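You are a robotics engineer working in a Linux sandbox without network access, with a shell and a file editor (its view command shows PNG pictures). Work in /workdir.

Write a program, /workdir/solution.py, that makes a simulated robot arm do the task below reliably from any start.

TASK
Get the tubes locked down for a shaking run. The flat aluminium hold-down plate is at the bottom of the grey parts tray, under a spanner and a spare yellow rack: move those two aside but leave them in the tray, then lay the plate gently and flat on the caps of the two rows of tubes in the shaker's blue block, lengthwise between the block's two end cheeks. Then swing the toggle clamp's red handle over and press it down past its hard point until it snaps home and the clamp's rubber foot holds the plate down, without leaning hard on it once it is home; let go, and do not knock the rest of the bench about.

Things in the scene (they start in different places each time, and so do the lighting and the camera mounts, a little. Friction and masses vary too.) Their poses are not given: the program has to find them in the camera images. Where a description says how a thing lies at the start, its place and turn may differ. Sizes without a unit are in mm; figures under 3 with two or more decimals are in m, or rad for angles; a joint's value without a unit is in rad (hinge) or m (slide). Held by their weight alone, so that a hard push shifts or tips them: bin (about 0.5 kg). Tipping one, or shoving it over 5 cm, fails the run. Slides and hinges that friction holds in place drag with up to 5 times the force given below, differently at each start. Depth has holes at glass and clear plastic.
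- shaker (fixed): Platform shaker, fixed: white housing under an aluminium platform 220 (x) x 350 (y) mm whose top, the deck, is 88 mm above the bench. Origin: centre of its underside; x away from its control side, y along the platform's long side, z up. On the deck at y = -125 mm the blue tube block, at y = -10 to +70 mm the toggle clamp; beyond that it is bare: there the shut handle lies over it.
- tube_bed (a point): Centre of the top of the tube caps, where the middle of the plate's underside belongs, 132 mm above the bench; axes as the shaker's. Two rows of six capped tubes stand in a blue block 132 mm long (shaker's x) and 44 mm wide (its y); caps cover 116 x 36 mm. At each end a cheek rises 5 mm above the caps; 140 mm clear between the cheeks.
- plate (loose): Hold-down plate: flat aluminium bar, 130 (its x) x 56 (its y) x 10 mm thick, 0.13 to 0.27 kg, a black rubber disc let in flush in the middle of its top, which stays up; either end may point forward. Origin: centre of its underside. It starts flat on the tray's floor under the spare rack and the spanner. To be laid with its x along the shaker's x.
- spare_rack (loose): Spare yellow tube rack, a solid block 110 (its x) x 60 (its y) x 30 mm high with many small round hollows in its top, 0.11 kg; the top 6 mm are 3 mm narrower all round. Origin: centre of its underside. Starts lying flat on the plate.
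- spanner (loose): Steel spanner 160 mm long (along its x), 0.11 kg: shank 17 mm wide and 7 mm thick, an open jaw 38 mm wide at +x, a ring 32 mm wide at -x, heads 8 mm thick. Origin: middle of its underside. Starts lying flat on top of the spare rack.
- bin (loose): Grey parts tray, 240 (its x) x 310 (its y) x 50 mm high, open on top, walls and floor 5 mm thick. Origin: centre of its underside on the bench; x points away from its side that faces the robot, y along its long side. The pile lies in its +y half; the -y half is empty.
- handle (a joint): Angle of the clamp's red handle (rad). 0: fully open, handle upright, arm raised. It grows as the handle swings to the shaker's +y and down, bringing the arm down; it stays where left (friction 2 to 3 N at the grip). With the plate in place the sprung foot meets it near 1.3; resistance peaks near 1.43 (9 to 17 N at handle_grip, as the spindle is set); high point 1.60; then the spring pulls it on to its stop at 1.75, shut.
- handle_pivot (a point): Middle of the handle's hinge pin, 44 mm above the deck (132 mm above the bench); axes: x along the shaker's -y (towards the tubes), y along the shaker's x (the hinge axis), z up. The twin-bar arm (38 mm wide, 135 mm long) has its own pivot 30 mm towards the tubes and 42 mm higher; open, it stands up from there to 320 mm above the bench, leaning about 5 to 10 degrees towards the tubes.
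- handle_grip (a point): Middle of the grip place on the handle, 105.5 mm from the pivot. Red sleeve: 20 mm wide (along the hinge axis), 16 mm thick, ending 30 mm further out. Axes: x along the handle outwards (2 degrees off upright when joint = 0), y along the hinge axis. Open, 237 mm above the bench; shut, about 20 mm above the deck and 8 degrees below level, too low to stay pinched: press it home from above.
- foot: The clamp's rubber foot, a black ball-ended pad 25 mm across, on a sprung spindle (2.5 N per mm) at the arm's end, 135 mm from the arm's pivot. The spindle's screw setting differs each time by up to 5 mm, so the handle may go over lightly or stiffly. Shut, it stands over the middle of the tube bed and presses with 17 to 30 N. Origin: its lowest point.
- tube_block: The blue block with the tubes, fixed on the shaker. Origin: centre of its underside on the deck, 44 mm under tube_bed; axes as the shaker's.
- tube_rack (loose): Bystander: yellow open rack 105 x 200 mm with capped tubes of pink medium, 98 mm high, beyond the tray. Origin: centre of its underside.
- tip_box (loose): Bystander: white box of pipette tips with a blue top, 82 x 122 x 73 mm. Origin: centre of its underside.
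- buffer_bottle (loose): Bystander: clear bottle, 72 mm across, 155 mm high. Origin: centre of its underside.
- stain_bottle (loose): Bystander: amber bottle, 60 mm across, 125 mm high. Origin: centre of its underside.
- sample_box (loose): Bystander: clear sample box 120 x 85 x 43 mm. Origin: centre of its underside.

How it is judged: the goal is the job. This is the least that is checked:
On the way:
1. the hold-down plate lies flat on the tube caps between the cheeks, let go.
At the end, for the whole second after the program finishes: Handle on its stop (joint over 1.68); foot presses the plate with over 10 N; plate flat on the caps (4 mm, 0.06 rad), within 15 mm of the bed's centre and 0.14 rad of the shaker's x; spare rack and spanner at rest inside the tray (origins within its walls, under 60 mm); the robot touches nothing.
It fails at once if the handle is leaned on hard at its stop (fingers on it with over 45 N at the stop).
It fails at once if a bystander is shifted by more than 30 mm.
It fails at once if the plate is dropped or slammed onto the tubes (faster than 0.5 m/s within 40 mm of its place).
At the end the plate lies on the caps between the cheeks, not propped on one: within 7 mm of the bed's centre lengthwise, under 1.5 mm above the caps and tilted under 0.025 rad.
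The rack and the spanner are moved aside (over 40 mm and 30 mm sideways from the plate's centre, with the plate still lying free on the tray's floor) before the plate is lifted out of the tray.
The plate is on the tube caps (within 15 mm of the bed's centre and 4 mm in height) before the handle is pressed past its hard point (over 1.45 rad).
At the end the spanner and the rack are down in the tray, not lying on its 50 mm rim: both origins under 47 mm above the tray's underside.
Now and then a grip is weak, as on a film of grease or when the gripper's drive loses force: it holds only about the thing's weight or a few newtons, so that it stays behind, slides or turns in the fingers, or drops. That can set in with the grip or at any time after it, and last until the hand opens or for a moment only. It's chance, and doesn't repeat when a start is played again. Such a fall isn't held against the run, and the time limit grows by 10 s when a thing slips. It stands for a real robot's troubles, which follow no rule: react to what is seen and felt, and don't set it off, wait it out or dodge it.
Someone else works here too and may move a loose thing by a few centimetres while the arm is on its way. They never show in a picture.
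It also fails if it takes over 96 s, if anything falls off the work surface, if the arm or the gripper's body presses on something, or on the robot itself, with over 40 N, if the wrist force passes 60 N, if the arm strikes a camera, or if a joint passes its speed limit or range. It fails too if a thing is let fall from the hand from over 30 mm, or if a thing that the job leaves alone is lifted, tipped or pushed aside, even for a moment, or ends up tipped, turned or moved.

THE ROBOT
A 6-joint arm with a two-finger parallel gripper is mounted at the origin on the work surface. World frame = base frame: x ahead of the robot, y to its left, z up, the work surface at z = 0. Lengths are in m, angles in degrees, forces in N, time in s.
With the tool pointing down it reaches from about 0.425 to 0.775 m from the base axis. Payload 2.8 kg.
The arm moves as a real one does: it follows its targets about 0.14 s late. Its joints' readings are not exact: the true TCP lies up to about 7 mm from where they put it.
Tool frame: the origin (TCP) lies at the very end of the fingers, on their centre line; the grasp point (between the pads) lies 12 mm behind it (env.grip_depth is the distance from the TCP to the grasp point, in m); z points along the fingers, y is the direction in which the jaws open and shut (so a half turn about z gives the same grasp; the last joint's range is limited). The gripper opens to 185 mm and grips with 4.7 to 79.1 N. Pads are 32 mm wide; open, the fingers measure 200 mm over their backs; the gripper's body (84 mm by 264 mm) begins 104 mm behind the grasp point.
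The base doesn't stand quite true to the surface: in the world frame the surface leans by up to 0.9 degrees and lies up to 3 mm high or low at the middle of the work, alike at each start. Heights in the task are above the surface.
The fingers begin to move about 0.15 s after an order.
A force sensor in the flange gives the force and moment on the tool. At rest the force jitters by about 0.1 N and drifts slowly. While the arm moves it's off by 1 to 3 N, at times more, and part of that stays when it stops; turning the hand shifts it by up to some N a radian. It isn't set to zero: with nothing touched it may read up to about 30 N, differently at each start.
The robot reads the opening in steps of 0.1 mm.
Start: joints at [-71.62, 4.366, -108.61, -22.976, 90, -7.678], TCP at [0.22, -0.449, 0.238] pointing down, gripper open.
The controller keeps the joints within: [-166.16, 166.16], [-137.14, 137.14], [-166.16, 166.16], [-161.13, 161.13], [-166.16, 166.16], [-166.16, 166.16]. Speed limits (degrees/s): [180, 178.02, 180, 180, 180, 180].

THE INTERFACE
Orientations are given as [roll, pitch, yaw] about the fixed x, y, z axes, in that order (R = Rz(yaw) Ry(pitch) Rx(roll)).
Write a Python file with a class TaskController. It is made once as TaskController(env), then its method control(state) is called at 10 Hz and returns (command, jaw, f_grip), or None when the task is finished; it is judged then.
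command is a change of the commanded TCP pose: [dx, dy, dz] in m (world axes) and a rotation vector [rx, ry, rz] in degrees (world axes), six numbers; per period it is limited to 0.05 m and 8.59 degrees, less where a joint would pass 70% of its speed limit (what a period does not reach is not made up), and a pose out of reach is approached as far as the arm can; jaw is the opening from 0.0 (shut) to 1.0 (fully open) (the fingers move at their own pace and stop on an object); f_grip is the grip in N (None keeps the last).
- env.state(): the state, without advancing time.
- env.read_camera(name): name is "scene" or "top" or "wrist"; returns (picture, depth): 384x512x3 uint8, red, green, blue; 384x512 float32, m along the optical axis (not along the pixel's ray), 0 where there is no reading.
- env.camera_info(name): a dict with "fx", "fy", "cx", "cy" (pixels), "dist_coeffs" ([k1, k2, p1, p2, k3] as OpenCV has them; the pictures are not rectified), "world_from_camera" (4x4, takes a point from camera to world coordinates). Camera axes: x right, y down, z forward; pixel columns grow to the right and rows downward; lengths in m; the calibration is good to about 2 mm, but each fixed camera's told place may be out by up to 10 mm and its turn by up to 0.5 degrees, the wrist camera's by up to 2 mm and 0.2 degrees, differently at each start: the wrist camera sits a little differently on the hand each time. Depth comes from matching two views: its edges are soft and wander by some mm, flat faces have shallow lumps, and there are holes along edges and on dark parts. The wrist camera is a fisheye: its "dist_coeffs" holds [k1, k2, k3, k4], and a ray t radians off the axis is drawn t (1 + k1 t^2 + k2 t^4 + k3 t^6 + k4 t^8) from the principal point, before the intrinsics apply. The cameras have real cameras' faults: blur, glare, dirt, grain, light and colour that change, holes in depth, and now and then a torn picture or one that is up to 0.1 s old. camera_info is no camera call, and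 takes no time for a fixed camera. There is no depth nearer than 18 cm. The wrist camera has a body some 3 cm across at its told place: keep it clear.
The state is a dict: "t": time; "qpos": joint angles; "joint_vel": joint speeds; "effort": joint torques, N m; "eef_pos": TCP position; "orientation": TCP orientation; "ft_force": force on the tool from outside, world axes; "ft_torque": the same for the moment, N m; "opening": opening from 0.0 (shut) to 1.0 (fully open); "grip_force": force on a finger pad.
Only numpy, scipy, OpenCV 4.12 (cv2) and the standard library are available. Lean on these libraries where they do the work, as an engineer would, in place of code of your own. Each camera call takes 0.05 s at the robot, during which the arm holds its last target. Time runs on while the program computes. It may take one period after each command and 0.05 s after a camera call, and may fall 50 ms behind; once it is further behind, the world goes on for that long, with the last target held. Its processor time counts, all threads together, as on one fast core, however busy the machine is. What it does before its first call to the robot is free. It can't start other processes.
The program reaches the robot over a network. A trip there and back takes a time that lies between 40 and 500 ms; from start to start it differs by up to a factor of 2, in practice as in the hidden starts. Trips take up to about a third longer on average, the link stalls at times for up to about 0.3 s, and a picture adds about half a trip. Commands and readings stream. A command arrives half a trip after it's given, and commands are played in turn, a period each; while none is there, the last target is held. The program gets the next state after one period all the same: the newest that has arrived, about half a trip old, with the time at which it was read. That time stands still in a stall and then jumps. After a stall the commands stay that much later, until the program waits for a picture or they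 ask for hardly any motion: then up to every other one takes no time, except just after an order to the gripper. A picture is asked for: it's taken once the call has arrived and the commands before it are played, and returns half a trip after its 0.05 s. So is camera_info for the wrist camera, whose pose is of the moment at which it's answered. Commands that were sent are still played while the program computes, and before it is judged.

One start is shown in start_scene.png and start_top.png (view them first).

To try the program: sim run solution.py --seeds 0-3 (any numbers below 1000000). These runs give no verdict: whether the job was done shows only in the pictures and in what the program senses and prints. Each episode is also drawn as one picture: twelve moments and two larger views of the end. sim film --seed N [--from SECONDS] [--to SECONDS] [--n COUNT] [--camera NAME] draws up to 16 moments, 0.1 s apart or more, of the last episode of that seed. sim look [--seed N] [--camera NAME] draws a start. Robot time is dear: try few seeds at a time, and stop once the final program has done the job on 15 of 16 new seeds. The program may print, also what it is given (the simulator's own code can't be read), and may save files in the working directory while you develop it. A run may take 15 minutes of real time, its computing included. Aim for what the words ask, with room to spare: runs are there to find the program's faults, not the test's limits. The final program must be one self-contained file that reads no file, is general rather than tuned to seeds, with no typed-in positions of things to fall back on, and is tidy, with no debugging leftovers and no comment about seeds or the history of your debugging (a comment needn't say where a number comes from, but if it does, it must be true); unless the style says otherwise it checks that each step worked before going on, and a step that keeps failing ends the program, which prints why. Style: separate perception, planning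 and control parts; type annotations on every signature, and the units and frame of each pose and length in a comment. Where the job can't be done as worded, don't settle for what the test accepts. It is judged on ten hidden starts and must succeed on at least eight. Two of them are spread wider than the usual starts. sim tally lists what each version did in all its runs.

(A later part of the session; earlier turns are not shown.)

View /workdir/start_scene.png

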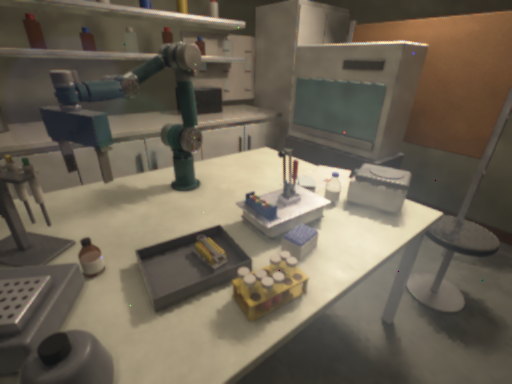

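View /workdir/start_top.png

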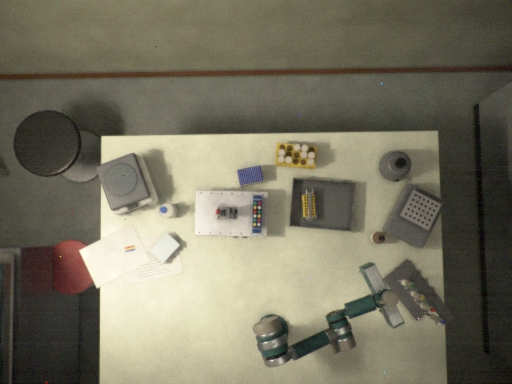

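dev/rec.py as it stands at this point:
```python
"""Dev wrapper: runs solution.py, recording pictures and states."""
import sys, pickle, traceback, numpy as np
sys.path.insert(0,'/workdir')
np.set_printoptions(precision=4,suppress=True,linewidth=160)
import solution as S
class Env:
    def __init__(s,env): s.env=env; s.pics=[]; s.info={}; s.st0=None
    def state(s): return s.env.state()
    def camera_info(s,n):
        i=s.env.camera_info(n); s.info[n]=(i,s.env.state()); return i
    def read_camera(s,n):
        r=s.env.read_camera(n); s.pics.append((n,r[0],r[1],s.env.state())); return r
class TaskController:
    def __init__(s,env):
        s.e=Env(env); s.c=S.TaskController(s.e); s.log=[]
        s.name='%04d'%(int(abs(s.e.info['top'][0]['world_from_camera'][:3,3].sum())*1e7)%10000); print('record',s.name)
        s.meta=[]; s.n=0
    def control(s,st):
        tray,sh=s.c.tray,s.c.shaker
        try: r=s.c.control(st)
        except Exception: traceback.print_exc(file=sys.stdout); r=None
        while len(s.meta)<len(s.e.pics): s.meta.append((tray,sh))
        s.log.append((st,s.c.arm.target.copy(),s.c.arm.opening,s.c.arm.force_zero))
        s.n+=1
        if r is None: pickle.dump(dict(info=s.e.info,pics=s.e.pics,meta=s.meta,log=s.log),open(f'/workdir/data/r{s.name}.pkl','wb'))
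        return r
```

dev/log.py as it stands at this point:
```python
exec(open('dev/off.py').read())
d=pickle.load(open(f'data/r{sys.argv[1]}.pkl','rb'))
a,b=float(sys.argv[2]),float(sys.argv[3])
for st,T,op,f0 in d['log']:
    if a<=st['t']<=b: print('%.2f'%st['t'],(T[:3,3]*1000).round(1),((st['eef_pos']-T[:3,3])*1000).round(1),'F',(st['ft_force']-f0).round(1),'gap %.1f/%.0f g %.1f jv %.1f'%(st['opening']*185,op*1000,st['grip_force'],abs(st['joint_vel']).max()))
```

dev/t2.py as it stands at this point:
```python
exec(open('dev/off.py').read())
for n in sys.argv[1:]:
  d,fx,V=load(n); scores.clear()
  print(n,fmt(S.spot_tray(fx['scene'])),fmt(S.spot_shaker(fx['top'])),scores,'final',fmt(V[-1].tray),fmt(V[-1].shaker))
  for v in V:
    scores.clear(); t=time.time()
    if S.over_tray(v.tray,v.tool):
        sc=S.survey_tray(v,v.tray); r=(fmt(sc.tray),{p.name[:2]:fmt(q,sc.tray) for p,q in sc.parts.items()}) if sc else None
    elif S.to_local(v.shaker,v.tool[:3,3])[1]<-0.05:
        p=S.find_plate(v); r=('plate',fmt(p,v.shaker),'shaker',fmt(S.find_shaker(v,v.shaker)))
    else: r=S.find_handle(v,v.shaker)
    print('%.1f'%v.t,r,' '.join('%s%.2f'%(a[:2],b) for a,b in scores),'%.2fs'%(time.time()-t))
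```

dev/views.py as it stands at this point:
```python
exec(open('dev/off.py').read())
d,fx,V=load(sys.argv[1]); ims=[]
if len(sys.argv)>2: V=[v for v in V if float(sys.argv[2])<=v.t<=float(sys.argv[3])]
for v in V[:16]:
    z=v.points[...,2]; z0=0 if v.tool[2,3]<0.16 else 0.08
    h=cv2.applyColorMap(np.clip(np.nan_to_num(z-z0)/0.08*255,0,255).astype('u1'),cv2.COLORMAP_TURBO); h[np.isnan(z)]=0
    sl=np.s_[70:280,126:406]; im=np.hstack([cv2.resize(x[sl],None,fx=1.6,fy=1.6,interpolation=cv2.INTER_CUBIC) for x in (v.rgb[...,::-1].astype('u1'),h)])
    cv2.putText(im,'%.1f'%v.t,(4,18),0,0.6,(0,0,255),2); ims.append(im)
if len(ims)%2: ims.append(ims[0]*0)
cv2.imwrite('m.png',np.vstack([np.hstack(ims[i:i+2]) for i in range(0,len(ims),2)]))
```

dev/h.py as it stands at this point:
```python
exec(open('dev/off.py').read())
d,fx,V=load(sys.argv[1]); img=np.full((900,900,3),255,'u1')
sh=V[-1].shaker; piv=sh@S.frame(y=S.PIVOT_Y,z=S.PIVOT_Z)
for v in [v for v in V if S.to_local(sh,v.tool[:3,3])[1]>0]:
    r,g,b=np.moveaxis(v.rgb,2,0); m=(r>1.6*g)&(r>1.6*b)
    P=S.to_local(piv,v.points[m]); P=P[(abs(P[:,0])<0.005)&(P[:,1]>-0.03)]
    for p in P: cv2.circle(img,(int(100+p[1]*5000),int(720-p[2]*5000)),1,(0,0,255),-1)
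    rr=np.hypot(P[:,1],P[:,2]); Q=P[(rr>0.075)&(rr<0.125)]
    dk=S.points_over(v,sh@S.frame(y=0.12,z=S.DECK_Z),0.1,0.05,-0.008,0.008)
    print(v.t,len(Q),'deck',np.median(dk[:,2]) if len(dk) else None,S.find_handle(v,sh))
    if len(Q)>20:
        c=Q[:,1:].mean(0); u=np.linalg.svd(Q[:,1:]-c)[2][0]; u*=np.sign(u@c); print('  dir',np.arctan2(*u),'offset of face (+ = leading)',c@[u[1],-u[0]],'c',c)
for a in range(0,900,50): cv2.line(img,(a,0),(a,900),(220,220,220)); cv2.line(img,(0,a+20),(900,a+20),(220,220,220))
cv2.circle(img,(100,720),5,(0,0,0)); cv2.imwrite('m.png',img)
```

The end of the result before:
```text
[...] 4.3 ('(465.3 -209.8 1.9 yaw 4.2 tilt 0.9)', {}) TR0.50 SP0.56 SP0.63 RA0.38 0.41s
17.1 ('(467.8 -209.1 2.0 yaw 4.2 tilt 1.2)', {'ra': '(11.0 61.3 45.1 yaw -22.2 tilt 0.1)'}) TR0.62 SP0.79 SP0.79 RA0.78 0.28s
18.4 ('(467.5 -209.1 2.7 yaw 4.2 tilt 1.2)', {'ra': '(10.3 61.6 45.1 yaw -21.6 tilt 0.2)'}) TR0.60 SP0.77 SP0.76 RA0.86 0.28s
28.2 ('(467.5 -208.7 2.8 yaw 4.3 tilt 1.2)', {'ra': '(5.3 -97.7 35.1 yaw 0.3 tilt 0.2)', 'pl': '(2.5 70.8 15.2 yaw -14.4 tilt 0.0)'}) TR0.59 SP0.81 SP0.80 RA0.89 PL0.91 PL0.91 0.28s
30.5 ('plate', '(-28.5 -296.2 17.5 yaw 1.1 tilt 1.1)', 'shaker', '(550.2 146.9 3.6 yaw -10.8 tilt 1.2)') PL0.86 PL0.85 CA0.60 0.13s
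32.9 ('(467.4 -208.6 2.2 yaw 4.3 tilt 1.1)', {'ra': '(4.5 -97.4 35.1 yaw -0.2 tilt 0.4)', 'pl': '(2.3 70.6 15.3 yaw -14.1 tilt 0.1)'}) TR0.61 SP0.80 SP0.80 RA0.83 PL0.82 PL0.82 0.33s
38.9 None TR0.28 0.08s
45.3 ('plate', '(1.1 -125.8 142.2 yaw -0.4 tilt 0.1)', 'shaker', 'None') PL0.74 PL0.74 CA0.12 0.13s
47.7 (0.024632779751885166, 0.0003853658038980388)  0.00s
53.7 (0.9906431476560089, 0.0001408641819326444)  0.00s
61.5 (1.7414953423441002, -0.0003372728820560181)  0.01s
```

```bash
cd /workdir; sim run dev/rec.py --seeds 1,3,4,5,6,7
```

```text
seed 1: ran (63.68 s, 0.53 s of it while the program computed)
  peaks (forces smoothed over 0.04 s; joint_speed as a share of its limit): {'wrist_N': 19.78, 'joint_speed': 0.46}
  printed:
    record 9549
    [  4.8 s] moving the spanner aside
       rest -0.000515936943133042
    [ 16.5 s] moving the rack aside
       rest 0.0010610976494717823
    [ 25.4 s] the plate lies free
       plate [-0.0417 -0.2512 -0.1274] 0.004135893778109803
    [ 30.6 s] taking the plate to the tubes
       held (array([-0.0001,  0.0016,  0.0044]), 0.0021286151710609704)
       rest 0.00042406266849345786
       plate [ 0.0009 -0.0015  0.0002] 0.002052830150591396
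    [ 43.3 s] the plate lies on the caps
    [ 45.6 s] the handle stands at 0.111 rad
    [ 54.3 s] the handle stands at 0.969 rad
       drag 3.876138420880027 True [-4.6441 -0.6761 10.9298]
    [ 62.1 s] the handle stands at 1.740 rad
    [ 62.1 s] done
seed 3: ran (60.86 s, 0.6 s of it while the program computed)
  peaks (forces smoothed over 0.04 s; joint_speed as a share of its limit): {'wrist_N': 19.76, 'joint_speed': 0.46}
  printed:
    record 9295
    [  4.2 s] moving the spanner aside
       rest -0.00045027486153387686
    [ 15.9 s] moving the rack aside
       rest 0.0011927765616050537
    [ 24.5 s] the plate lies free
       plate [-0.0468 -0.1857 -0.1273] 0.0031312888871179102
    [ 29.0 s] taking the plate to the tubes
       held (array([ 0.0003, -0.    ,  0.0049]), 0.0014733256485285414)
       rest 0.00040606274427798517
       plate [ 0.0008 -0.0007  0.0006] 0.0022223799226251165
    [ 40.8 s] the plate lies on the caps
    [ 43.1 s] the handle stands at 0.023 rad
    [ 51.5 s] the handle stands at 0.965 rad
       drag 4.818636024270471 True [-5.5214  1.3608 10.9654]
    [ 59.3 s] the handle stands at 1.738 rad
    [ 59.3 s] done
seed 4: ran (64.36 s, 0.57 s of it while the program computed)
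  peaks (forces smoothed over 0.04 s; joint_speed as a share of its limit): {'wrist_N': 19.85, 'joint_speed': 0.45}
  printed:
    record 7945
    [  5.6 s] moving the spanner aside
       rest -0.0017090347348415798
    [ 17.6 s] moving the rack aside
       rest 0.0011698050416486978
    [ 26.7 s] the plate lies free
       plate [ 0.1482 -0.1821 -0.1292] 0.0014155128168365455
    [ 31.9 s] taking the plate to the tubes
       held (array([0.    , 0.0003, 0.0035]), 0.002935145251574879)
       rest -0.00038770178763439245
       plate [ 0.0012 -0.0004 -0.0003] 0.0041219826235298195
    [ 44.6 s] the plate lies on the caps
    [ 47.1 s] the handle stands at 0.101 rad
    [ 54.6 s] the handle stands at 0.981 rad
       drag 4.8175529645624575 True [-4.2401  1.095  10.0767]
    [ 62.8 s] the handle stands at 1.748 rad
    [ 62.8 s] done
seed 5: ran (65.73 s, 0.55 s of it while the program computed)
  peaks (forces smoothed over 0.04 s; joint_speed as a share of its limit): {'wrist_N': 21.81, 'joint_speed': 0.44}
  printed:
    record 1690
    [  5.0 s] moving the spanner aside
       rest -0.002007105858241827
    [ 17.1 s] moving the rack aside
       rest 0.00047932423429018073
    [ 26.3 s] the plate lies free
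       plate [ 0.035  -0.321  -0.1281] 0.010048229775971156
    [ 31.9 s] taking the plate to the tubes
       held (array([-0.    , -0.0003,  0.005 ]), 0.0030099886899501945)
       rest -0.0004980624169087788
       plate [ 0.001  -0.0006 -0.0003] 0.0019827761816071958
    [ 45.3 s] the plate lies on the caps
    [ 47.9 s] the handle stands at 0.088 rad
    [ 54.8 s] the handle stands at 0.976 rad
       drag 5.603985833053779 True [-1.3739 -6.0341 10.6355]
    [ 64.1 s] the handle stands at 1.740 rad
    [ 64.1 s] done
seed 6: ran (64.33 s, 0.44 s of it while the program computed)
  peaks (forces smoothed over 0.04 s; joint_speed as a share of its limit): {'wrist_N': 17.97, 'joint_speed': 0.46}
  printed:
    record 9986
    [  4.4 s] moving the spanner aside
       rest -0.0007504521560164588
    [ 16.5 s] moving the rack aside
       rest 0.0007564361416087587
    [ 25.8 s] the plate lies free
       plate [ 0.0056 -0.2068 -0.1275] 0.005760473182016697
    [ 30.5 s] taking the plate to the tubes
       held (array([ 0.0007, -0.0001,  0.0068]), 0.0015698327008243005)
       rest -2.9633531572453853e-05
       plate [ 0.0007 -0.0007  0.    ] 0.0025899204002667662
    [ 43.5 s] the plate lies on the caps
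    [ 46.0 s] the handle stands at 0.109 rad
    [ 55.1 s] the handle stands at 1.330 rad
       drag 0.0 True [-3.8927 -1.3359  6.5745]
    [ 62.8 s] the handle stands at 1.741 rad
    [ 62.8 s] done
seed 7: ran (18.02 s, 0.36 s of it while the program computed)
  peaks (forces smoothed over 0.04 s; joint_speed as a share of its limit): {'wrist_N': 13.16, 'joint_speed': 0.45}
  printed:
    record 3374
    [  4.7 s] moving the spanner aside
       rest 0.004994917429663494
    [ 12.2 s] the spanner slipped out of the fingers
    [ 16.4 s] giving up: there is no room for the hand round the spanner
seed 1 drawn, picture: /workdir/pics/film_14_1.png
seed 3 drawn, picture: /workdir/pics/film_14_3.png
seed 4 drawn, picture: /workdir/pics/film_14_4.png
seed 5 drawn, picture: /workdir/pics/film_14_5.png
seed 6 drawn, picture: /workdir/pics/film_14_6.png
seed 7 drawn, picture: /workdir/pics/film_14_7.png
6 run
```

```bash
cd /workdir; python3 dev/log.py 3374 6.8 14 | cut -c1-110; python3 dev/t2.py 3374; python3 dev/views.py 3374; python3 dev/log.py 9986 47 54.5; sim film --seed 7 --from 7.5 --to 14 --n 12 --camera wrist
```

View /workdir/m.png

```text
6.81 [ 534.7 -223.8   48.3] [ 0.1 -0.5  2.4] F [ 0.3 -0.5  0.6] gap 41.0/41 g 0.0 jv 0.9
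6.90 [ 534.7 -223.8   47.8] [ 0.1 -0.5  2.4] F [ 0.4 -0.3  0.4] gap 41.0/41 g 0.0 jv 0.9
7.02 [ 534.7 -223.8   47.3] [ 0.1 -0.5  2.4] F [ 0.4 -0.4  0.7] gap 41.0/41 g 0.0 jv 0.9
7.11 [ 534.7 -223.8   46.8] [ 0.1 -0.5  2.4] F [ 0.5 -0.7  0.4] gap 41.0/41 g 0.0 jv 0.8
7.21 [ 534.7 -223.8   46.3] [ 0.1 -0.5  2.4] F [ 0.3 -0.5  0.5] gap 41.0/41 g 0.0 jv 0.8
7.32 [ 534.7 -223.8   45.8] [ 0.2 -0.4  2.4] F [ 0.6 -0.2  0.6] gap 41.0/41 g 0.0 jv 0.9
7.41 [ 534.7 -223.8   45.3] [ 0.2 -0.4  2.4] F [ 0.2 -0.3  0.8] gap 41.0/41 g 0.0 jv 0.9
7.51 [ 534.7 -223.8   44.8] [ 0.2 -0.4  2.4] F [ 0.  -0.3  0.7] gap 41.0/41 g 0.1 jv 1.0
7.62 [ 534.7 -223.8   47.2] [ 0.6 -0.6  0. ] F [-1.1  0.5  5.3] gap 41.0/41 g 2.4 jv 1.1
7.71 [ 534.7 -223.8   48.2] [ 0.9 -0.8 -1. ] F [-1.6  0.7  8.8] gap 41.0/41 g 4.0 jv 1.2
7.82 [ 534.7 -223.8   48.2] [ 1.  -0.9 -1. ] F [-1.9  1.2  9.5] gap 41.0/41 g 4.5 jv 0.0
7.91 [ 534.7 -223.8   48.2] [ 1.  -0.9 -1. ] F [-1.6  0.8  9.3] gap 41.0/41 g 4.5 jv 0.0
8.02 [ 534.7 -223.8   48.2] [ 0.9 -0.8 -1. ] F [ 1.5 -0.8  5.3] gap 41.0/41 g 2.3 jv 1.0
8.11 [ 534.7 -223.8   48.2] [ 0.6 -0.6 -1. ] F [ 1.7 -1.   5. ] gap 41.0/41 g 2.5 jv 1.9
8.21 [ 534.7 -223.8   48.2] [-0.  -0.3 -1. ] F [ 0.7 -0.9  1.9] gap 41.0/41 g 1.0 jv 1.9
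8.32 [ 534.7 -223.8   48.2] [-0.5 -0.  -0.9] F [-0.2 -0.8 -0.3] gap 41.0/0 g 0.0 jv 0.9
8.41 [ 534.7 -223.8   48.2] [-0.5 -0.  -0.5] F [ 0.1 -0.4 -0.1] gap 41.0/0 g 0.0 jv 0.6
8.51 [ 534.7 -223.8   48.2] [-0.4 -0.1 -0.1] F [ 0.3 -0.8  0. ] gap 41.0/0 g 0.0 jv 0.4
8.61 [ 534.7 -223.8   48.2] [-0.4 -0.1  0.1] F [ 0.3 -1.2 -0.1] gap 36.9/0 g 0.0 jv 0.2
8.71 [ 534.7 -223.8   48.2] [-0.3 -0.1  0.2] F [ 0.3 -0.9 -0.2] gap 20.6/0 g 0.0 jv 0.1
8.82 [ 534.7 -223.8   48.2] [-0.3 -0.1  0.3] F [ 0.4 -1.  -0.9] gap 16.7/0 g 34.9 jv 0.0
8.91 [ 534.7 -223.8   52.2] [-0.3 -0.1 -3.7] F [ 0.4 -0.9 -0.7] gap 16.7/0 g 34.9 jv 0.0
9.02 [ 534.7 -223.8   60.2] [ -0.3  -0.1 -11.7] F [ 0.2 -0.8 -0.8] gap 16.7/0 g 34.9 jv 0.0
9.11 [ 534.7 -223.8   64.2] [ -0.8   0.1 -15.6] F [ 0.4 -0.6 -2.1] gap 16.7/0 g 34.9 jv 3.8
9.22 [ 534.  -228.8   64.2] [ -0.9   5.7 -12.9] F [ 0.3 -0.8 -2.9] gap 16.7/0 g 34.9 jv 9.8
9.31 [ 532.2 -242.6   64.2] [ 1.8 18.9 -6.6] F [ 0.1 -0.6 -1.9] gap 16.7/0 g 34.9 jv 9.2
9.42 [ 529.7 -261.4   64.2] [ 5.5 36.4 -0.2] F [-0.1  0.3 -0.9] gap 16.7/0 g 34.9 jv 5.2
9.51 [ 527.2 -280.2   64.2] [ 7.4 51.1  1.3] F [ 0.3  1.1 -1.8] gap 16.7/0 g 34.9 jv 9.7
9.61 [ 525.4 -294.    64.2] [ 8.1 53.5  3.2] F [-0.3  2.2 -0.3] gap 16.7/0 g 34.9 jv 16.5
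9.71 [ 524.7 -299.    64.2] [ 6.7 41.7  3.4] F [ 0.3  1.  -1.4] gap 16.7/0 g 34.9 jv 19.8
9.81 [ 524.7 -299.    64.2] [ 4.  23.7  3.1] F [ 0.5 -1.2 -1.6] gap 16.7/0 g 34.9 jv 18.7
9.91 [ 524.7 -299.    64.2] [1.8 9.  3. ] F [ 1.1 -1.3 -0.8] gap 16.7/0 g 34.9 jv 12.7
10.01 [ 524.7 -299.    64.2] [0.6 1.4 2.3] F [ 1.  -0.1 -0.9] gap 16.7/0 g 34.9 jv 5.5
10.12 [ 524.7 -299.    64.2] [ 0.1 -0.3  1.5] F [ 0.7 -0.1 -1.3] gap 16.7/0 g 34.9 jv 1.7
10.20 [ 524.7 -299.    62.6] [ 0.1 -0.2  2.7] F [0. 0. 0.] gap 16.7/0 g 34.9 jv 0.7
10.30 [ 524.7 -299.    58.2] [ 0.2 -0.3  7. ] F [0.3 0.1 0.2] gap 16.7/0 g 34.9 jv 0.2
10.41 [ 524.7 -299.    51.4] [ 0.1 -0.2 13.5] F [0.1 0.  0.5] gap 16.7/0 g 34.9 jv 0.8
10.51 [ 524.7 -299.    43.1] [-0.3  0.1 20. ] F [-0.3  0.3  0.1] gap 16.7/0 g 34.9 jv 3.3
10.61 [ 524.7 -299.    34.2] [ 1.1 -0.9 26.5] F [ 0.4 -0.2  1.4] gap 16.7/0 g 34.9 jv 9.7
10.70 [ 524.7 -299.    25.9] [ 2.4 -1.8 30.5] F [-0.1 -0.1  1.5] gap 16.7/0 g 34.9 jv 12.3
10.82 [ 524.7 -299.    19.1] [ 1.4 -1.1 27.2] F [-0.4  0.5  0.9] gap 16.7/0 g 34.9 jv 14.1
10.91 [ 524.7 -299.    14.6] [ 0.7 -0.5 23. ] F [0.2 0.3 0.4] gap 16.7/0 g 34.9 jv 14.3
11.02 [ 524.7 -299.    13.1] [ 0.3 -0.3 15.3] F [ 1.1  0.9 -0.1] gap 16.7/0 g 34.9 jv 12.7
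11.10 [ 524.7 -299.    13.1] [ 0.1 -0.2  9.3] F [ 0.2  0.  -0.4] gap 16.7/0 g 34.9 jv 10.2
11.21 [ 524.7 -299.    13.1] [-0.2 -0.4  3.8] F [ 0.  -0.1  0.2] gap 16.7/0 g 34.9 jv 6.0
11.32 [ 524.7 -299.    13.1] [-0.1 -0.5  1.4] F [ 0.6 -0.7  0.3] gap 16.7/0 g 34.9 jv 2.3
11.37 [ 524.7 -299.    13.1] [ 0.  -0.5  1.1] F [ 0.6 -0.6  0.2] gap 16.7/0 g 34.9 jv 1.4
11.37 [ 524.7 -299.    13.1] [ 0.  -0.5  1.1] F [ 0.6 -0.6  0.2] gap 16.7/0 g 34.9 jv 1.4
11.37 [ 524.7 -299.    13.1] [ 0.  -0.5  1.1] F [ 0.6 -0.6  0.2] gap 16.7/0 g 34.9 jv 1.4
11.71 [ 524.7 -299.    12.6] [ 0.3 -0.7  1.7] F [0. 0. 0.] gap 16.7/0 g 34.9 jv 0.0
11.81 [ 524.7 -299.    12.1] [ 0.2 -0.7  2. ] F [ 0.  -0.1 -0.1] gap 16.7/0 g 34.9 jv 0.3
11.91 [ 524.7 -299.    11.6] [ 0.2 -0.6  2.3] F [-0.1  0.2  0. ] gap 17.0/0 g 10.6 jv 0.1
12.01 [ 524.7 -299.    11.1] [ 0.2 -0.6  2.7] F [-2.  -1.9  2.9] gap 11.5/0 g 4.2 jv 2.7
12.12 [ 524.7 -299.    14.1] [ 0.7 -0.9  0. ] F [-1.1  0.4  6.8] gap 1.3/0 g 2.9 jv 1.0
12.21 [ 524.7 -299.    14.1] [ 0.9 -1.1 -0. ] F [-2.3  1.3 10.8] gap 0.4/41 g 4.8 jv 1.0
12.31 [ 524.7 -299.    14.1] [ 1.2 -1.3 -0. ] F [-2.7  2.  13.6] gap 0.4/41 g 6.5 jv 0.8
12.42 [ 524.7 -299.    14.1] [ 1.2 -1.3 -0. ] F [-2.8  1.8 13.6] gap 0.4/41 g 6.4 jv 0.0
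12.51 [ 524.7 -299.    14.1] [ 1.2 -1.3 -0. ] F [-3.   1.8 13.7] gap 0.4/41 g 6.4 jv 0.1
12.61 [ 524.7 -299.    14.1] [ 1.2 -1.4 -0. ] F [ 0.  -2.6  8. ] gap 9.3/41 g 3.5 jv 0.9
12.71 [ 524.7 -299.    14.1] [ 1.2 -1.4 -0. ] F [-0.1 -1.7  8.7] gap 26.9/41 g 3.9 jv 0.2
12.81 [ 524.7 -299.    19.7] [ 1.2 -1.4 -5.7] F [ 0.3 -2.2  8.7] gap 39.0/41 g 3.9 jv 0.1
12.92 [ 524.7 -299.    35.1] [  1.2  -1.4 -21.1] F [ 0.4 -2.2  8.8] gap 40.8/41 g 4.0 jv 0.1
13.02 [ 524.7 -299.    56.2] [  1.2  -1.3 -42.1] F [ 1.2 -2.4  8.3] gap 41.0/41 g 3.8 jv 1.1
13.11 [ 524.7 -299.    77.2] [  0.   -0.4 -63. ] F [-0.5  0.3  0.8] gap 41.0/41 g 0.0 jv 9.6
13.21 [ 524.7 -299.    92.6] [ -2.3   1.3 -73.6] F [-0.4  0.1 -1.2] gap 41.0/41 g 0.0 jv 19.5
13.32 [ 524.7 -299.    98.3] [ -3.5   2.1 -64. ] F [ 0.1 -0.7 -1.4] gap 41.0/41 g 0.0 jv 29.7
13.41 [ 524.7 -298.5   98.3] [ -2.7   1.1 -45.5] F [-0.5 -0.   0.1] gap 41.0/154 g 0.0 jv 33.6
13.50 [ 524.6 -297.1   98.3] [ -1.7  -1.  -26.7] F [-0.7  0.4  1.1] gap 41.0/154 g 0.0 jv 30.1
13.62 [ 524.6 -294.8   98.3] [-0.8 -4.  -9.3] F [-0.5  0.7  1.3] gap 41.0/154 g 0.0 jv 16.4
13.72 [ 524.5 -291.6   98.3] [-0.6 -7.2 -3. ] F [-1.1  0.2  0.6] gap 41.0/154 g 0.0 jv 6.6
13.81 [ 524.3 -287.7   98.3] [ -0.8 -10.9  -1.8] F [-0.1  0.1  1.1] gap 50.0/154 g 0.0 jv 14.9
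13.92 [ 524.2 -283.1   98.3] [ -0.7 -15.4  -0.9] F [-0.3 -0.1 -0.1] gap 69.0/154 g 0.0 jv 27.8
3374 (517.0 -282.8 0.0 yaw 5.6 tilt 0.0) (546.6 182.3 0.0 yaw -3.4 tilt 0.0) [('TRAY', 0.47), ('DECK', 0.83)] final (523.8 -290.1 3.6 yaw 6.0 tilt 0.9) (546.6 182.3 0.0 yaw -3.4 tilt 0.0)
2.6 ('(523.9 -290.6 5.0 yaw 5.9 tilt 0.9)', {'sp': '(18.2 65.4 51.9 yaw 14.9 tilt 0.2)', 'ra': '(5.5 60.9 45.0 yaw -4.3 tilt 0.3)'}) TR0.53 SP0.60 SP0.74 RA0.63 0.28s
4.2 ('(523.8 -290.1 3.6 yaw 6.0 tilt 0.9)', {'sp': '(18.3 64.5 51.9 yaw 15.5 tilt 0.1)'}) TR0.41 SP0.45 SP0.61 RA0.29 0.29s
16.1 ('(526.2 -289.5 4.3 yaw 6.0 tilt 1.0)', {'sp': '(0.3 8.5 11.9 yaw -0.4 tilt 0.1)', 'ra': '(6.5 60.3 44.9 yaw -4.5 tilt 0.1)'}) TR0.53 SP0.78 SP0.76 RA0.88 0.31s
47.00 [538.  205.9 239.9] [ 0.4 -0.7  1.5] F [-0.2 -1.   1.6] gap 50.1/50 g 0.0 jv 2.1
47.11 [538.  205.9 239.9] [ 0.6 -0.6  1.5] F [0. 0. 0.] gap 50.0/0 g 0.0 jv 0.5
47.21 [538.  205.9 239.9] [ 0.4 -0.5  1.2] F [-0.4  0.1 -0.3] gap 50.0/0 g 0.0 jv 0.3
47.30 [538.  205.9 239.9] [ 0.3 -0.5  1. ] F [-0.2  0.3 -0.6] gap 50.0/0 g 0.0 jv 0.2
47.40 [538.  205.9 239.9] [ 0.2 -0.4  0.9] F [-0.3  0.3 -0.1] gap 41.1/0 g 0.0 jv 0.1
47.50 [538.  205.9 239.9] [ 0.2 -0.4  0.9] F [-0.  -0.2 -0.2] gap 23.4/0 g 0.0 jv 0.1
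47.61 [538.  205.9 239.9] [ 0.  -0.3  0.8] F [-8.4 -1.2  7.2] gap 20.1/0 g 7.0 jv 0.0
47.71 [537.3 205.9 239.9] [ 0.8 -0.3  0.8] F [-8.1 -1.5  7.2] gap 20.1/0 g 7.0 jv 0.0
47.81 [537.3 205.9 239.9] [ 0.8 -0.3  0.8] F [-8.4 -1.3  7.2] gap 20.1/0 g 7.0 jv 0.0
47.91 [537.3 205.9 239.9] [ 0.7 -0.3  0.8] F [-7.1 -0.7 10.1] gap 20.1/0 g 7.0 jv 0.2
47.93 [537.3 205.9 239.9] [ 0.7 -0.3  0.8] F [-7.1 -0.6 10.6] gap 20.1/0 g 7.0 jv 0.5
47.93 [537.3 205.9 239.9] [ 0.7 -0.3  0.8] F [-7.1 -0.6 10.6] gap 20.1/0 g 7.0 jv 0.5
48.21 [537.3 205.9 239.9] [ 0.7 -0.2  0.8] F [-7.1 -1.1 11.6] gap 20.1/0 g 7.0 jv 0.0
48.31 [536.5 206.  239.9] [ 1.5 -0.2  0.8] F [-7.2 -1.3 11.9] gap 20.1/0 g 7.0 jv 0.1
48.41 [536.5 206.  239.9] [ 1.5 -0.2  0.8] F [-7.1 -1.1 11.5] gap 20.1/0 g 7.0 jv 0.0
48.51 [536.5 206.  239.9] [ 1.5 -0.1  0.8] F [-7.  -0.8 13.2] gap 20.1/0 g 7.0 jv 0.6
48.61 [536.5 206.  239.9] [1.5 0.  0.7] F [-6.4  0.  13.9] gap 20.1/0 g 7.0 jv 0.5
48.71 [536.5 206.  239.9] [1.5 0.1 0.6] F [-6.2 -0.2 14.6] gap 20.1/0 g 7.0 jv 0.2
48.81 [536.5 206.  239.9] [1.5 0.2 0.6] F [-6.5 -0.4 15. ] gap 20.1/0 g 7.0 jv 0.0
48.90 [535.8 206.  239.8] [2.2 0.1 0.6] F [-6.2 -0.3 15. ] gap 20.1/0 g 7.0 jv 0.0
49.01 [535.8 206.  239.8] [2.2 0.1 0.6] F [-6.4 -0.3 14.9] gap 20.1/0 g 7.0 jv 0.0
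49.10 [535.8 206.  239.8] [2.2 0.1 0.7] F [-4.2  0.3 12.6] gap 20.1/0 g 7.0 jv 0.5
49.21 [535.8 206.  239.8] [2.1 0.1 0.7] F [0.6 1.1 9.9] gap 20.1/0 g 7.0 jv 0.8
49.31 [535.8 206.  239.8] [2.1 0.1 0.7] F [1.4 1.1 9.5] gap 20.1/0 g 7.0 jv 0.2
49.41 [535.8 206.  239.8] [2.1 0.1 0.7] F [1.4 1.1 9.4] gap 20.1/0 g 7.0 jv 0.0
49.51 [535.8 206.5 239.8] [ 2.  -0.4  0.8] F [1.5 1.3 9.3] gap 20.1/0 g 7.0 jv 0.1
49.61 [535.9 208.1 239.5] [ 2.  -2.   1.1] F [1.4 1.3 9.4] gap 20.1/0 g 7.0 jv 0.0
49.71 [536.  210.7 239. ] [ 1.9 -4.6  1.5] F [1.2 1.1 9.7] gap 19.9/0 g 16.0 jv 0.0
49.81 [536.2 214.2 238.2] [ 1.6 -8.   2.3] F [ 3.1 -1.8  8.6] gap 19.9/0 g 16.0 jv 0.6
49.91 [536.4 218.6 237.1] [  1.3 -12.1   3.4] F [ 9.1 -3.4  3.2] gap 19.9/0 g 16.0 jv 1.5
50.01 [536.6 223.7 235.6] [  1.1 -16.5   4.8] F [13.3 -4.4  6.6] gap 19.9/0 g 16.0 jv 2.7
50.11 [536.9 229.3 233.6] [  1.  -19.3   6.3] F [ 9.3 -3.3  6.5] gap 20.1/0 g 16.0 jv 3.4
50.21 [537.2 235.5 231.1] [  1. -21.   8.] F [ 5.8 -2.9  7.6] gap 20.1/0 g 16.0 jv 4.3
50.31 [537.6 241.8 228. ] [  1.  -22.3   9.9] F [ 4.2 -2.3  9. ] gap 20.1/0 g 16.0 jv 4.8
50.41 [537.9 248.2 224.5] [  0.9 -23.   11.8] F [ 4.3 -1.2  9.6] gap 20.1/0 g 16.0 jv 5.2
50.51 [538.2 254.5 220.4] [  0.9 -23.3  13.7] F [ 7.   0.3 10.8] gap 20.1/0 g 16.0 jv 5.8
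50.61 [538.6 260.5 215.9] [  0.8 -23.1  15.6] F [ 8.1 -0.3 11.7] gap 20.1/0 g 16.0 jv 6.3
50.71 [538.9 266.2 211.2] [  0.8 -22.1  17.1] F [ 8.1  0.9 12.7] gap 20.1/0 g 16.0 jv 6.8
50.80 [539.2 271.3 206.4] [  0.9 -21.1  18.6] F [ 8.9  2.5 11.7] gap 20.1/0 g 16.0 jv 7.0
50.91 [539.5 275.8 201.5] [  1.  -18.6  18.8] F [ 8.8  3.4 11.7] gap 20.1/0 g 16.0 jv 7.1
51.01 [539.7 279.7 196.9] [  1.1 -16.5  18.9] F [ 9.9  5.  11.1] gap 20.1/0 g 16.0 jv 7.0
51.11 [540.  282.9 192.7] [  1.2 -14.2  18.4] F [10.   6.1 11. ] gap 20.1/0 g 16.0 jv 6.8
51.21 [540.1 285.5 189. ] [  1.3 -11.9  17.3] F [11.3  6.3  9.7] gap 20.1/0 g 16.0 jv 6.4
51.31 [540.3 287.5 186. ] [ 1.4 -9.6 15.7] F [10.7  6.2  9.4] gap 20.1/0 g 16.0 jv 5.8
51.41 [540.4 288.8 183.7] [ 1.5 -7.4 13.7] F [10.5  6.6  8.5] gap 20.1/0 g 16.0 jv 5.2
51.51 [540.4 289.6 182.4] [ 1.7 -5.3 11.3] F [8.6 5.5 7.1] gap 20.1/0 g 16.0 jv 4.4
51.60 [540.4 289.9 181.9] [ 1.8 -3.5  8.8] F [7.5 5.1 5.8] gap 20.1/0 g 16.0 jv 3.5
51.71 [540.4 289.9 181.9] [ 2.  -1.7  6.1] F [5.2 3.5 4.8] gap 20.1/0 g 16.0 jv 2.5
51.80 [540.4 289.9 181.9] [ 2.1 -0.7  4.6] F [5.3 4.4 4.6] gap 20.1/0 g 16.0 jv 1.9
51.91 [540.4 289.9 181.9] [ 2.1 -0.1  3.6] F [5.1 3.9 4.6] gap 20.1/0 g 16.0 jv 0.6
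52.01 [540.4 289.9 181.9] [2.1 0.1 3.4] F [4.7 3.6 5. ] gap 20.1/0 g 16.0 jv 0.2
52.11 [540.4 289.9 181.9] [2.1 0.1 3.4] F [4.6 3.6 5. ] gap 20.1/0 g 16.0 jv 0.1
52.21 [540.4 289.9 181.9] [2.1 0.1 3.4] F [4.6 4.  4.9] gap 20.1/0 g 16.0 jv 0.1
52.31 [540.4 289.9 181.9] [2.1 0.1 3.4] F [4.4 3.5 4.9] gap 20.1/0 g 16.0 jv 0.1
52.41 [540.4 289.9 181.9] [2.1 0.1 3.4] F [4.4 3.7 4.7] gap 20.1/0 g 16.0 jv 0.0
52.51 [540.4 289.9 181.9] [2.1 0.1 3.4] F [4.9 3.7 4.8] gap 20.1/0 g 16.0 jv 0.0
52.61 [540.4 289.9 181.9] [2.1 0.1 3.4] F [4.5 3.7 5. ] gap 20.1/0 g 16.0 jv 0.0
52.70 [540.4 289.9 181.9] [2.1 0.1 3.4] F [4.6 3.8 5. ] gap 20.1/0 g 16.0 jv 0.1
52.80 [540.4 289.9 181.9] [2.1 0.1 3.4] F [4.8 3.9 5.2] gap 20.1/0 g 16.0 jv 0.1
52.91 [540.4 289.9 181.9] [2.1 0.1 3.4] F [4.3 3.8 5. ] gap 20.1/0 g 16.0 jv 0.1
53.01 [540.4 289.9 181.9] [2.1 0.1 3.4] F [4.4 4.  4.5] gap 20.1/0 g 16.0 jv 0.0
53.11 [540.4 289.9 181.9] [2.1 0.1 3.4] F [4.4 3.8 4.8] gap 20.1/0 g 16.0 jv 0.1
53.21 [540.4 289.9 181.9] [2.1 0.1 3.3] F [4.4 3.7 5. ] gap 20.1/70 g 16.0 jv 0.1
53.31 [540.4 289.9 181.9] [2.1 0.1 3.4] F [4.6 3.6 4.8] gap 20.1/70 g 16.0 jv 0.1
53.41 [540.4 289.9 181.9] [2.1 0.1 3.4] F [4.6 3.8 4.8] gap 20.1/70 g 16.0 jv 0.1
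53.51 [540.4 289.9 181.9] [1.7 0.  2.8] F [-0.8  0.5  1.1] gap 24.1/70 g 0.0 jv 1.5
53.61 [540.4 289.9 181.9] [ 0.8 -0.4  1.2] F [-0.6  0.7  1. ] gap 40.4/70 g 0.0 jv 0.5
53.71 [540.4 289.9 181.9] [ 0.7 -0.4  1. ] F [-0.3  0.2  0.8] gap 58.9/70 g 0.0 jv 0.0
53.81 [540.4 289.9 187.2] [ 0.7 -0.4 -4.3] F [-0.5  0.5  0.7] gap 68.6/70 g 0.0 jv 0.0
53.91 [540.4 289.9 200.9] [  0.7  -0.4 -18.1] F [-0.4  0.4  1.1] gap 69.9/70 g 0.0 jv 0.9
54.01 [540.4 289.9 217.9] [ -0.3  -1.  -35.8] F [-0.2  0.1  0.4] gap 70.0/70 g 0.0 jv 4.8
54.11 [540.4 289.9 231.7] [ -3.3  -2.2 -50.2] F [-0.6  0.7 -1.7] gap 70.0/70 g 0.0 jv 16.1
54.21 [540.4 289.9 236.9] [ -2.9  -1.9 -45.1] F [-0.8  0.7 -1.6] gap 70.0/70 g 0.0 jv 24.1
54.31 [540.4 289.9 236.9] [ -1.7  -1.2 -28.9] F [-0.2  0.5  0.2] gap 70.0/70 g 0.0 jv 26.7
54.41 [540.4 289.9 236.9] [ -0.8  -0.7 -14.3] F [0.2 0.3 0.6] gap 70.0/70 g 0.0 jv 18.9
picture: /workdir/pics/part_0_7.png
```

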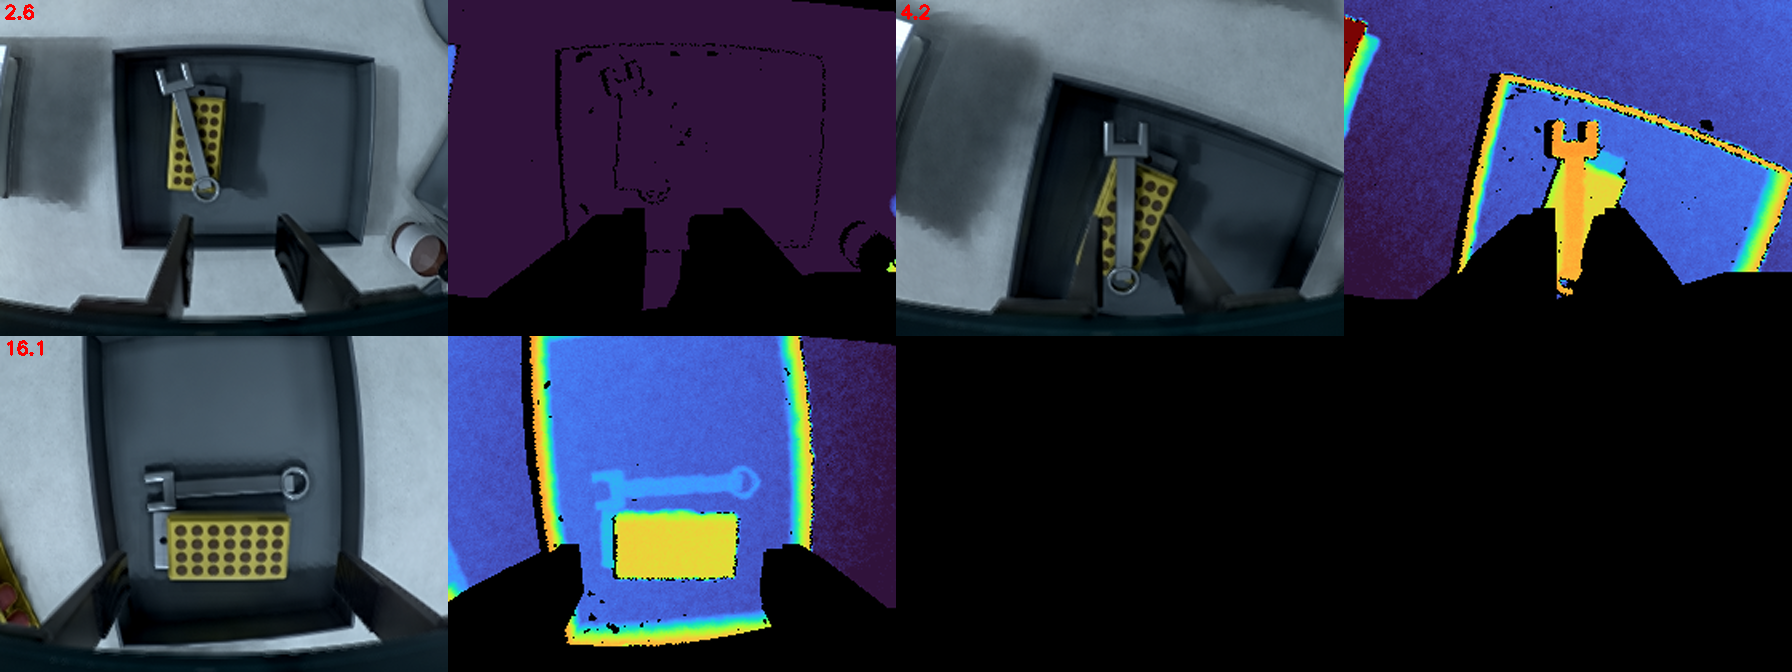

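```bash
cd /workdir; python3 dev/h.py 9986; cp m.png m2.png; python3 dev/views.py 9986 44 70; python3 dev/log.py 9986 55.5 62 | cut -c1-110
```

View /workdir/m.png

```text
45.775 13 deck 0.00055391924 (0.10880410524231476, 0.0013144136373177263)
54.8833 193 deck 0.000760029 (1.3300323619132537, 0.0008193501626486011)
  dir 1.277550698547863 offset of face (+ = leading) 0.00359044646839434 c [0.097  0.0255]
62.5333 218 deck 0.00029827107 (1.7405662643705466, 0.0009609280634553866)
  dir 1.712626974919012 offset of face (+ = leading) 0.000943067120730089 c [ 0.0987 -0.015 ]
55.52 [540.4 289.9 236.9] [ 0.  -0.3  0.7] F [-0.   0.1 -0.5] gap 42.0/0 g 0.0 jv 0.1
55.62 [540.4 289.9 236.9] [ 0.  -0.3  0.8] F [-0.1 -0.1 -0.4] gap 23.2/0 g 0.0 jv 0.1
55.71 [540.4 289.9 236.9] [ 0.  -0.3  0.8] F [-0.2  0.2 -0.4] gap 6.5/0 g 0.0 jv 0.0
55.82 [540.6 289.4 231.6] [-0.1  0.2  6.1] F [-0.3 -0.1 -0.3] gap 0.7/0 g 0.0 jv 0.0
55.92 [541.  288.2 217.7] [-0.5  1.4 19.9] F [ 0.  -0.  -0.2] gap 0.4/0 g 0.0 jv 0.0
56.02 [541.4 286.6 200.6] [-0.5  3.2 37.2] F [-0.6  0.6  0.1] gap 0.4/0 g 0.0 jv 7.9
56.11 [541.8 285.4 186.7] [ 0.8  5.3 48.6] F [-0.4  0.2  2.4] gap 0.4/0 g 0.0 jv 20.5
56.22 [541.9 284.9 181.4] [ 0.1  5.2 40.2] F [0.5 0.8 0.6] gap 0.4/0 g 0.0 jv 24.5
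56.31 [541.9 284.9 181.4] [-1.2  3.7 28. ] F [-0.2 -0.3  0.2] gap 0.4/0 g 0.0 jv 17.2
56.42 [541.9 284.9 181.4] [ 0.1  3.2 18.3] F [0.1 0.5 0.4] gap 0.4/0 g 0.0 jv 18.4
56.52 [541.9 284.9 181.4] [-0.3  2.   8.9] F [-0.2  0.8 -0. ] gap 0.4/0 g 0.0 jv 11.2
56.62 [541.9 284.9 181.4] [-0.5  0.9  3.5] F [-0.4  0.4 -0.1] gap 0.4/0 g 0.0 jv 4.4
56.72 [541.9 284.9 181.4] [0.1 0.5 2.4] F [-0.3  0.6  0.2] gap 0.4/0 g 0.0 jv 1.6
56.81 [542.  285.  181.1] [0.3 0.1 2.4] F [0. 0. 0.] gap 0.4/0 g 0.0 jv 0.5
56.92 [542.  285.4 180.1] [ 0.3 -0.5  2.9] F [ 0.  -0.1 -0. ] gap 0.4/0 g 0.0 jv 0.4
57.02 [542.  285.9 178.6] [ 0.1 -1.2  4.1] F [ 0.3 -0.2 -0.4] gap 0.4/0 g 0.0 jv 0.2
57.12 [542.1 286.7 176.4] [ 0.  -1.9  5.9] F [ 0.2 -0.1 -0.3] gap 0.4/0 g 0.0 jv 0.7
57.22 [542.2 287.5 173.6] [ 0.1 -2.7  8. ] F [-0.2  0.2 -0.5] gap 0.4/0 g 0.0 jv 1.5
57.32 [542.3 288.4 170.4] [ 0.2 -3.5  9.9] F [ 0.1  0.1 -0.4] gap 0.4/0 g 0.0 jv 2.3
57.42 [542.4 289.3 166.8] [ 0.3 -4.3 11.7] F [ 0.4  0.1 -0.7] gap 0.4/0 g 0.0 jv 3.1
57.52 [542.5 290.2 162.8] [ 0.6 -5.  13.2] F [ 0.1 -0.5 -0.3] gap 0.4/0 g 0.0 jv 4.1
57.62 [542.6 290.9 158.6] [ 0.7 -5.3 14.5] F [ 0.1 -0.8 -0.1] gap 0.4/0 g 0.0 jv 5.0
57.72 [542.7 291.5 154.3] [ 0.5 -4.6 15.5] F [0.5 0.2 0. ] gap 0.4/0 g 0.0 jv 5.7
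57.82 [542.8 292.  149.9] [ 0.3 -3.7 16.1] F [ 0.2 -0.8 -0.4] gap 0.4/0 g 0.2 jv 6.3
57.92 [542.9 292.3 145.6] [ 0.4 -3.  16.6] F [ 0.  -2.5  2.9] gap 0.4/0 g 1.8 jv 6.7
58.02 [543.  292.4 141.6] [ 0.4 -2.3 16.7] F [-1.2 -3.9  4.2] gap 0.4/0 g 2.6 jv 7.1
58.12 [543.1 292.4 137.8] [ 0.4 -1.6 16.2] F [-0.8 -3.5  5.2] gap 0.4/0 g 2.9 jv 7.4
58.22 [543.1 292.3 134.5] [ 0.4 -1.  15.3] F [-1.3 -2.8  5.5] gap 0.4/0 g 2.9 jv 7.3
58.32 [543.2 292.1 131.6] [ 0.5 -0.4 13.9] F [-0.1 -1.7  4.3] gap 0.4/0 g 2.6 jv 7.0
58.41 [543.2 291.9 129.4] [ 0.5 -0.1 12.6] F [ 0.4 -1.1  4.4] gap 0.4/0 g 2.1 jv 6.7
58.52 [543.2 291.7 127.7] [ 0.4  0.2 10.2] F [ 1.7 -0.3  2.5] gap 0.4/0 g 1.5 jv 5.9
58.62 [543.2 291.6 126.7] [0.3 0.2 7.9] F [2.4 0.5 1.9] gap 0.4/0 g 1.0 jv 4.8
58.72 [543.2 291.6 126.3] [-0.2  0.   5.1] F [ 0.6 -0.5  0.7] gap 0.4/0 g 0.5 jv 3.8
58.82 [543.2 291.6 126.3] [-0.6 -0.1  2.7] F [ 0.  -0.1 -0.4] gap 0.4/0 g 0.1 jv 3.0
58.92 [543.2 291.6 126.3] [-0.6 -0.2  1.3] F [-0.2  0.1 -0.8] gap 0.4/0 g 0.0 jv 2.1
59.02 [543.2 291.6 126.3] [-0.5 -0.1  0.7] F [-0.2 -0.2 -0.7] gap 0.4/0 g 0.0 jv 1.0
59.11 [543.2 291.5 125.8] [-0.3  0.1  1.2] F [ 0.  -0.1 -0.4] gap 0.4/0 g 0.0 jv 0.4
59.22 [543.2 291.5 125.3] [-0.3  0.3  1.8] F [ 0.1  0.2 -0.5] gap 0.4/0 g 0.0 jv 0.1
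59.32 [543.2 291.4 124.8] [-0.2  0.4  2.3] F [ 0.1 -0.1 -0.5] gap 0.4/0 g 0.0 jv 0.3
59.42 [543.3 291.3 124.3] [-0.   0.6  2.9] F [ 0.3  0.2 -0.2] gap 0.4/0 g 0.0 jv 0.8
59.52 [543.3 291.3 123.8] [-0.3  0.5  2.6] F [ 0.  -0.3 -0.5] gap 0.4/0 g 0.0 jv 0.7
59.62 [543.3 291.2 123.3] [-0.4  0.5  2.4] F [ 0.2  0.1 -0.4] gap 0.4/0 g 0.0 jv 0.9
59.71 [543.3 291.1 122.8] [-0.4  0.6  2.5] F [-0.   0.2 -0.5] gap 0.4/0 g 0.0 jv 0.9
59.82 [543.3 291.1 122.4] [-0.3  0.5  2.5] F [-0.   0.1 -0.5] gap 0.4/0 g 0.0 jv 0.9
59.91 [543.3 291.  121.9] [-0.1  0.2  2.6] F [ 0.5 -0.1 -0.3] gap 0.4/0 g 0.0 jv 0.9
60.02 [543.3 290.9 121.4] [ 0.  -0.   2.6] F [ 1.   0.3 -0.3] gap 0.4/0 g 0.0 jv 0.9
60.12 [543.3 290.8 120.9] [ 0.1 -0.1  2.6] F [0.5 0.1 0. ] gap 0.4/0 g 0.0 jv 0.9
60.22 [543.3 290.7 120.4] [ 0.1 -0.2  2.6] F [ 0.5 -0.  -0.1] gap 0.4/0 g 0.0 jv 0.9
60.32 [543.3 290.7 119.9] [ 0.1 -0.2  2.6] F [ 0.4  0.3 -0.1] gap 0.4/0 g 0.0 jv 0.9
60.41 [543.3 290.6 119.4] [ 0.1 -0.2  2.6] F [ 0.5 -0.1 -0.4] gap 0.4/0 g 0.0 jv 1.0
60.52 [543.3 290.5 118.9] [ 0.1 -0.1  2.6] F [ 0.7  0.2 -0.5] gap 0.4/0 g 0.0 jv 0.9
60.62 [543.3 290.4 118.4] [ 0.1 -0.1  2.6] F [ 0.4  0.2 -0.2] gap 0.4/0 g 0.0 jv 0.9
60.72 [543.3 290.3 117.9] [ 0.1 -0.1  2.6] F [ 0.4  0.2 -0.4] gap 0.4/0 g 0.0 jv 1.0
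60.82 [543.3 290.2 117.4] [ 0.1 -0.1  2.6] F [ 0.3  0.1 -0.4] gap 0.4/0 g 0.0 jv 0.9
60.92 [543.3 290.1 116.9] [ 0.2 -0.   2.7] F [-1.5 -0.4  3.1] gap 0.4/0 g 1.7 jv 0.8
61.01 [543.3 290.1 121.9] [ 0.3 -0.  -2.4] F [-3.9 -1.3  6.6] gap 0.4/0 g 3.3 jv 0.9
61.12 [543.3 290.1 126.9] [ 0.4 -0.  -7.5] F [-7.  -2.7 10.9] gap 0.4/0 g 5.3 jv 0.8
61.22 [543.3 290.1 131.9] [  0.4  -0.  -12.5] F [-8.1 -3.  13.1] gap 0.4/0 g 6.5 jv 0.1
61.32 [543.3 290.1 137.2] [  0.3  -0.1 -17.8] F [-4.5 -0.5 13.1] gap 0.4/70 g 6.8 jv 2.3
61.42 [543.3 290.1 150.9] [ -1.4  -1.  -30.9] F [ 0.3  0.  -0.4] gap 0.4/70 g 0.0 jv 10.7
61.52 [543.3 290.1 167.9] [ -2.2  -1.6 -44. ] F [-0.4  0.4 -0.9] gap 0.4/70 g 0.0 jv 9.5
61.58 [543.3 290.1 181.7] [ -1.4  -1.2 -52.7] F [ 0.3  0.1 -0.8] gap 0.4/70 g 0.0 jv 10.4
61.71 [543.3 290.1 186.9] [ -0.9  -1.  -46. ] F [-0.   0.1 -0.5] gap 13.5/70 g 0.0 jv 21.1
61.82 [543.3 290.1 186.9] [ -0.5  -0.8 -30.4] F [ 0.2 -0.8 -0.3] gap 33.1/70 g 0.0 jv 25.9
61.92 [543.3 290.1 186.9] [  0.3  -0.4 -15. ] F [0.5 0.1 1.2] gap 51.9/70 g 0.0 jv 21.4
```

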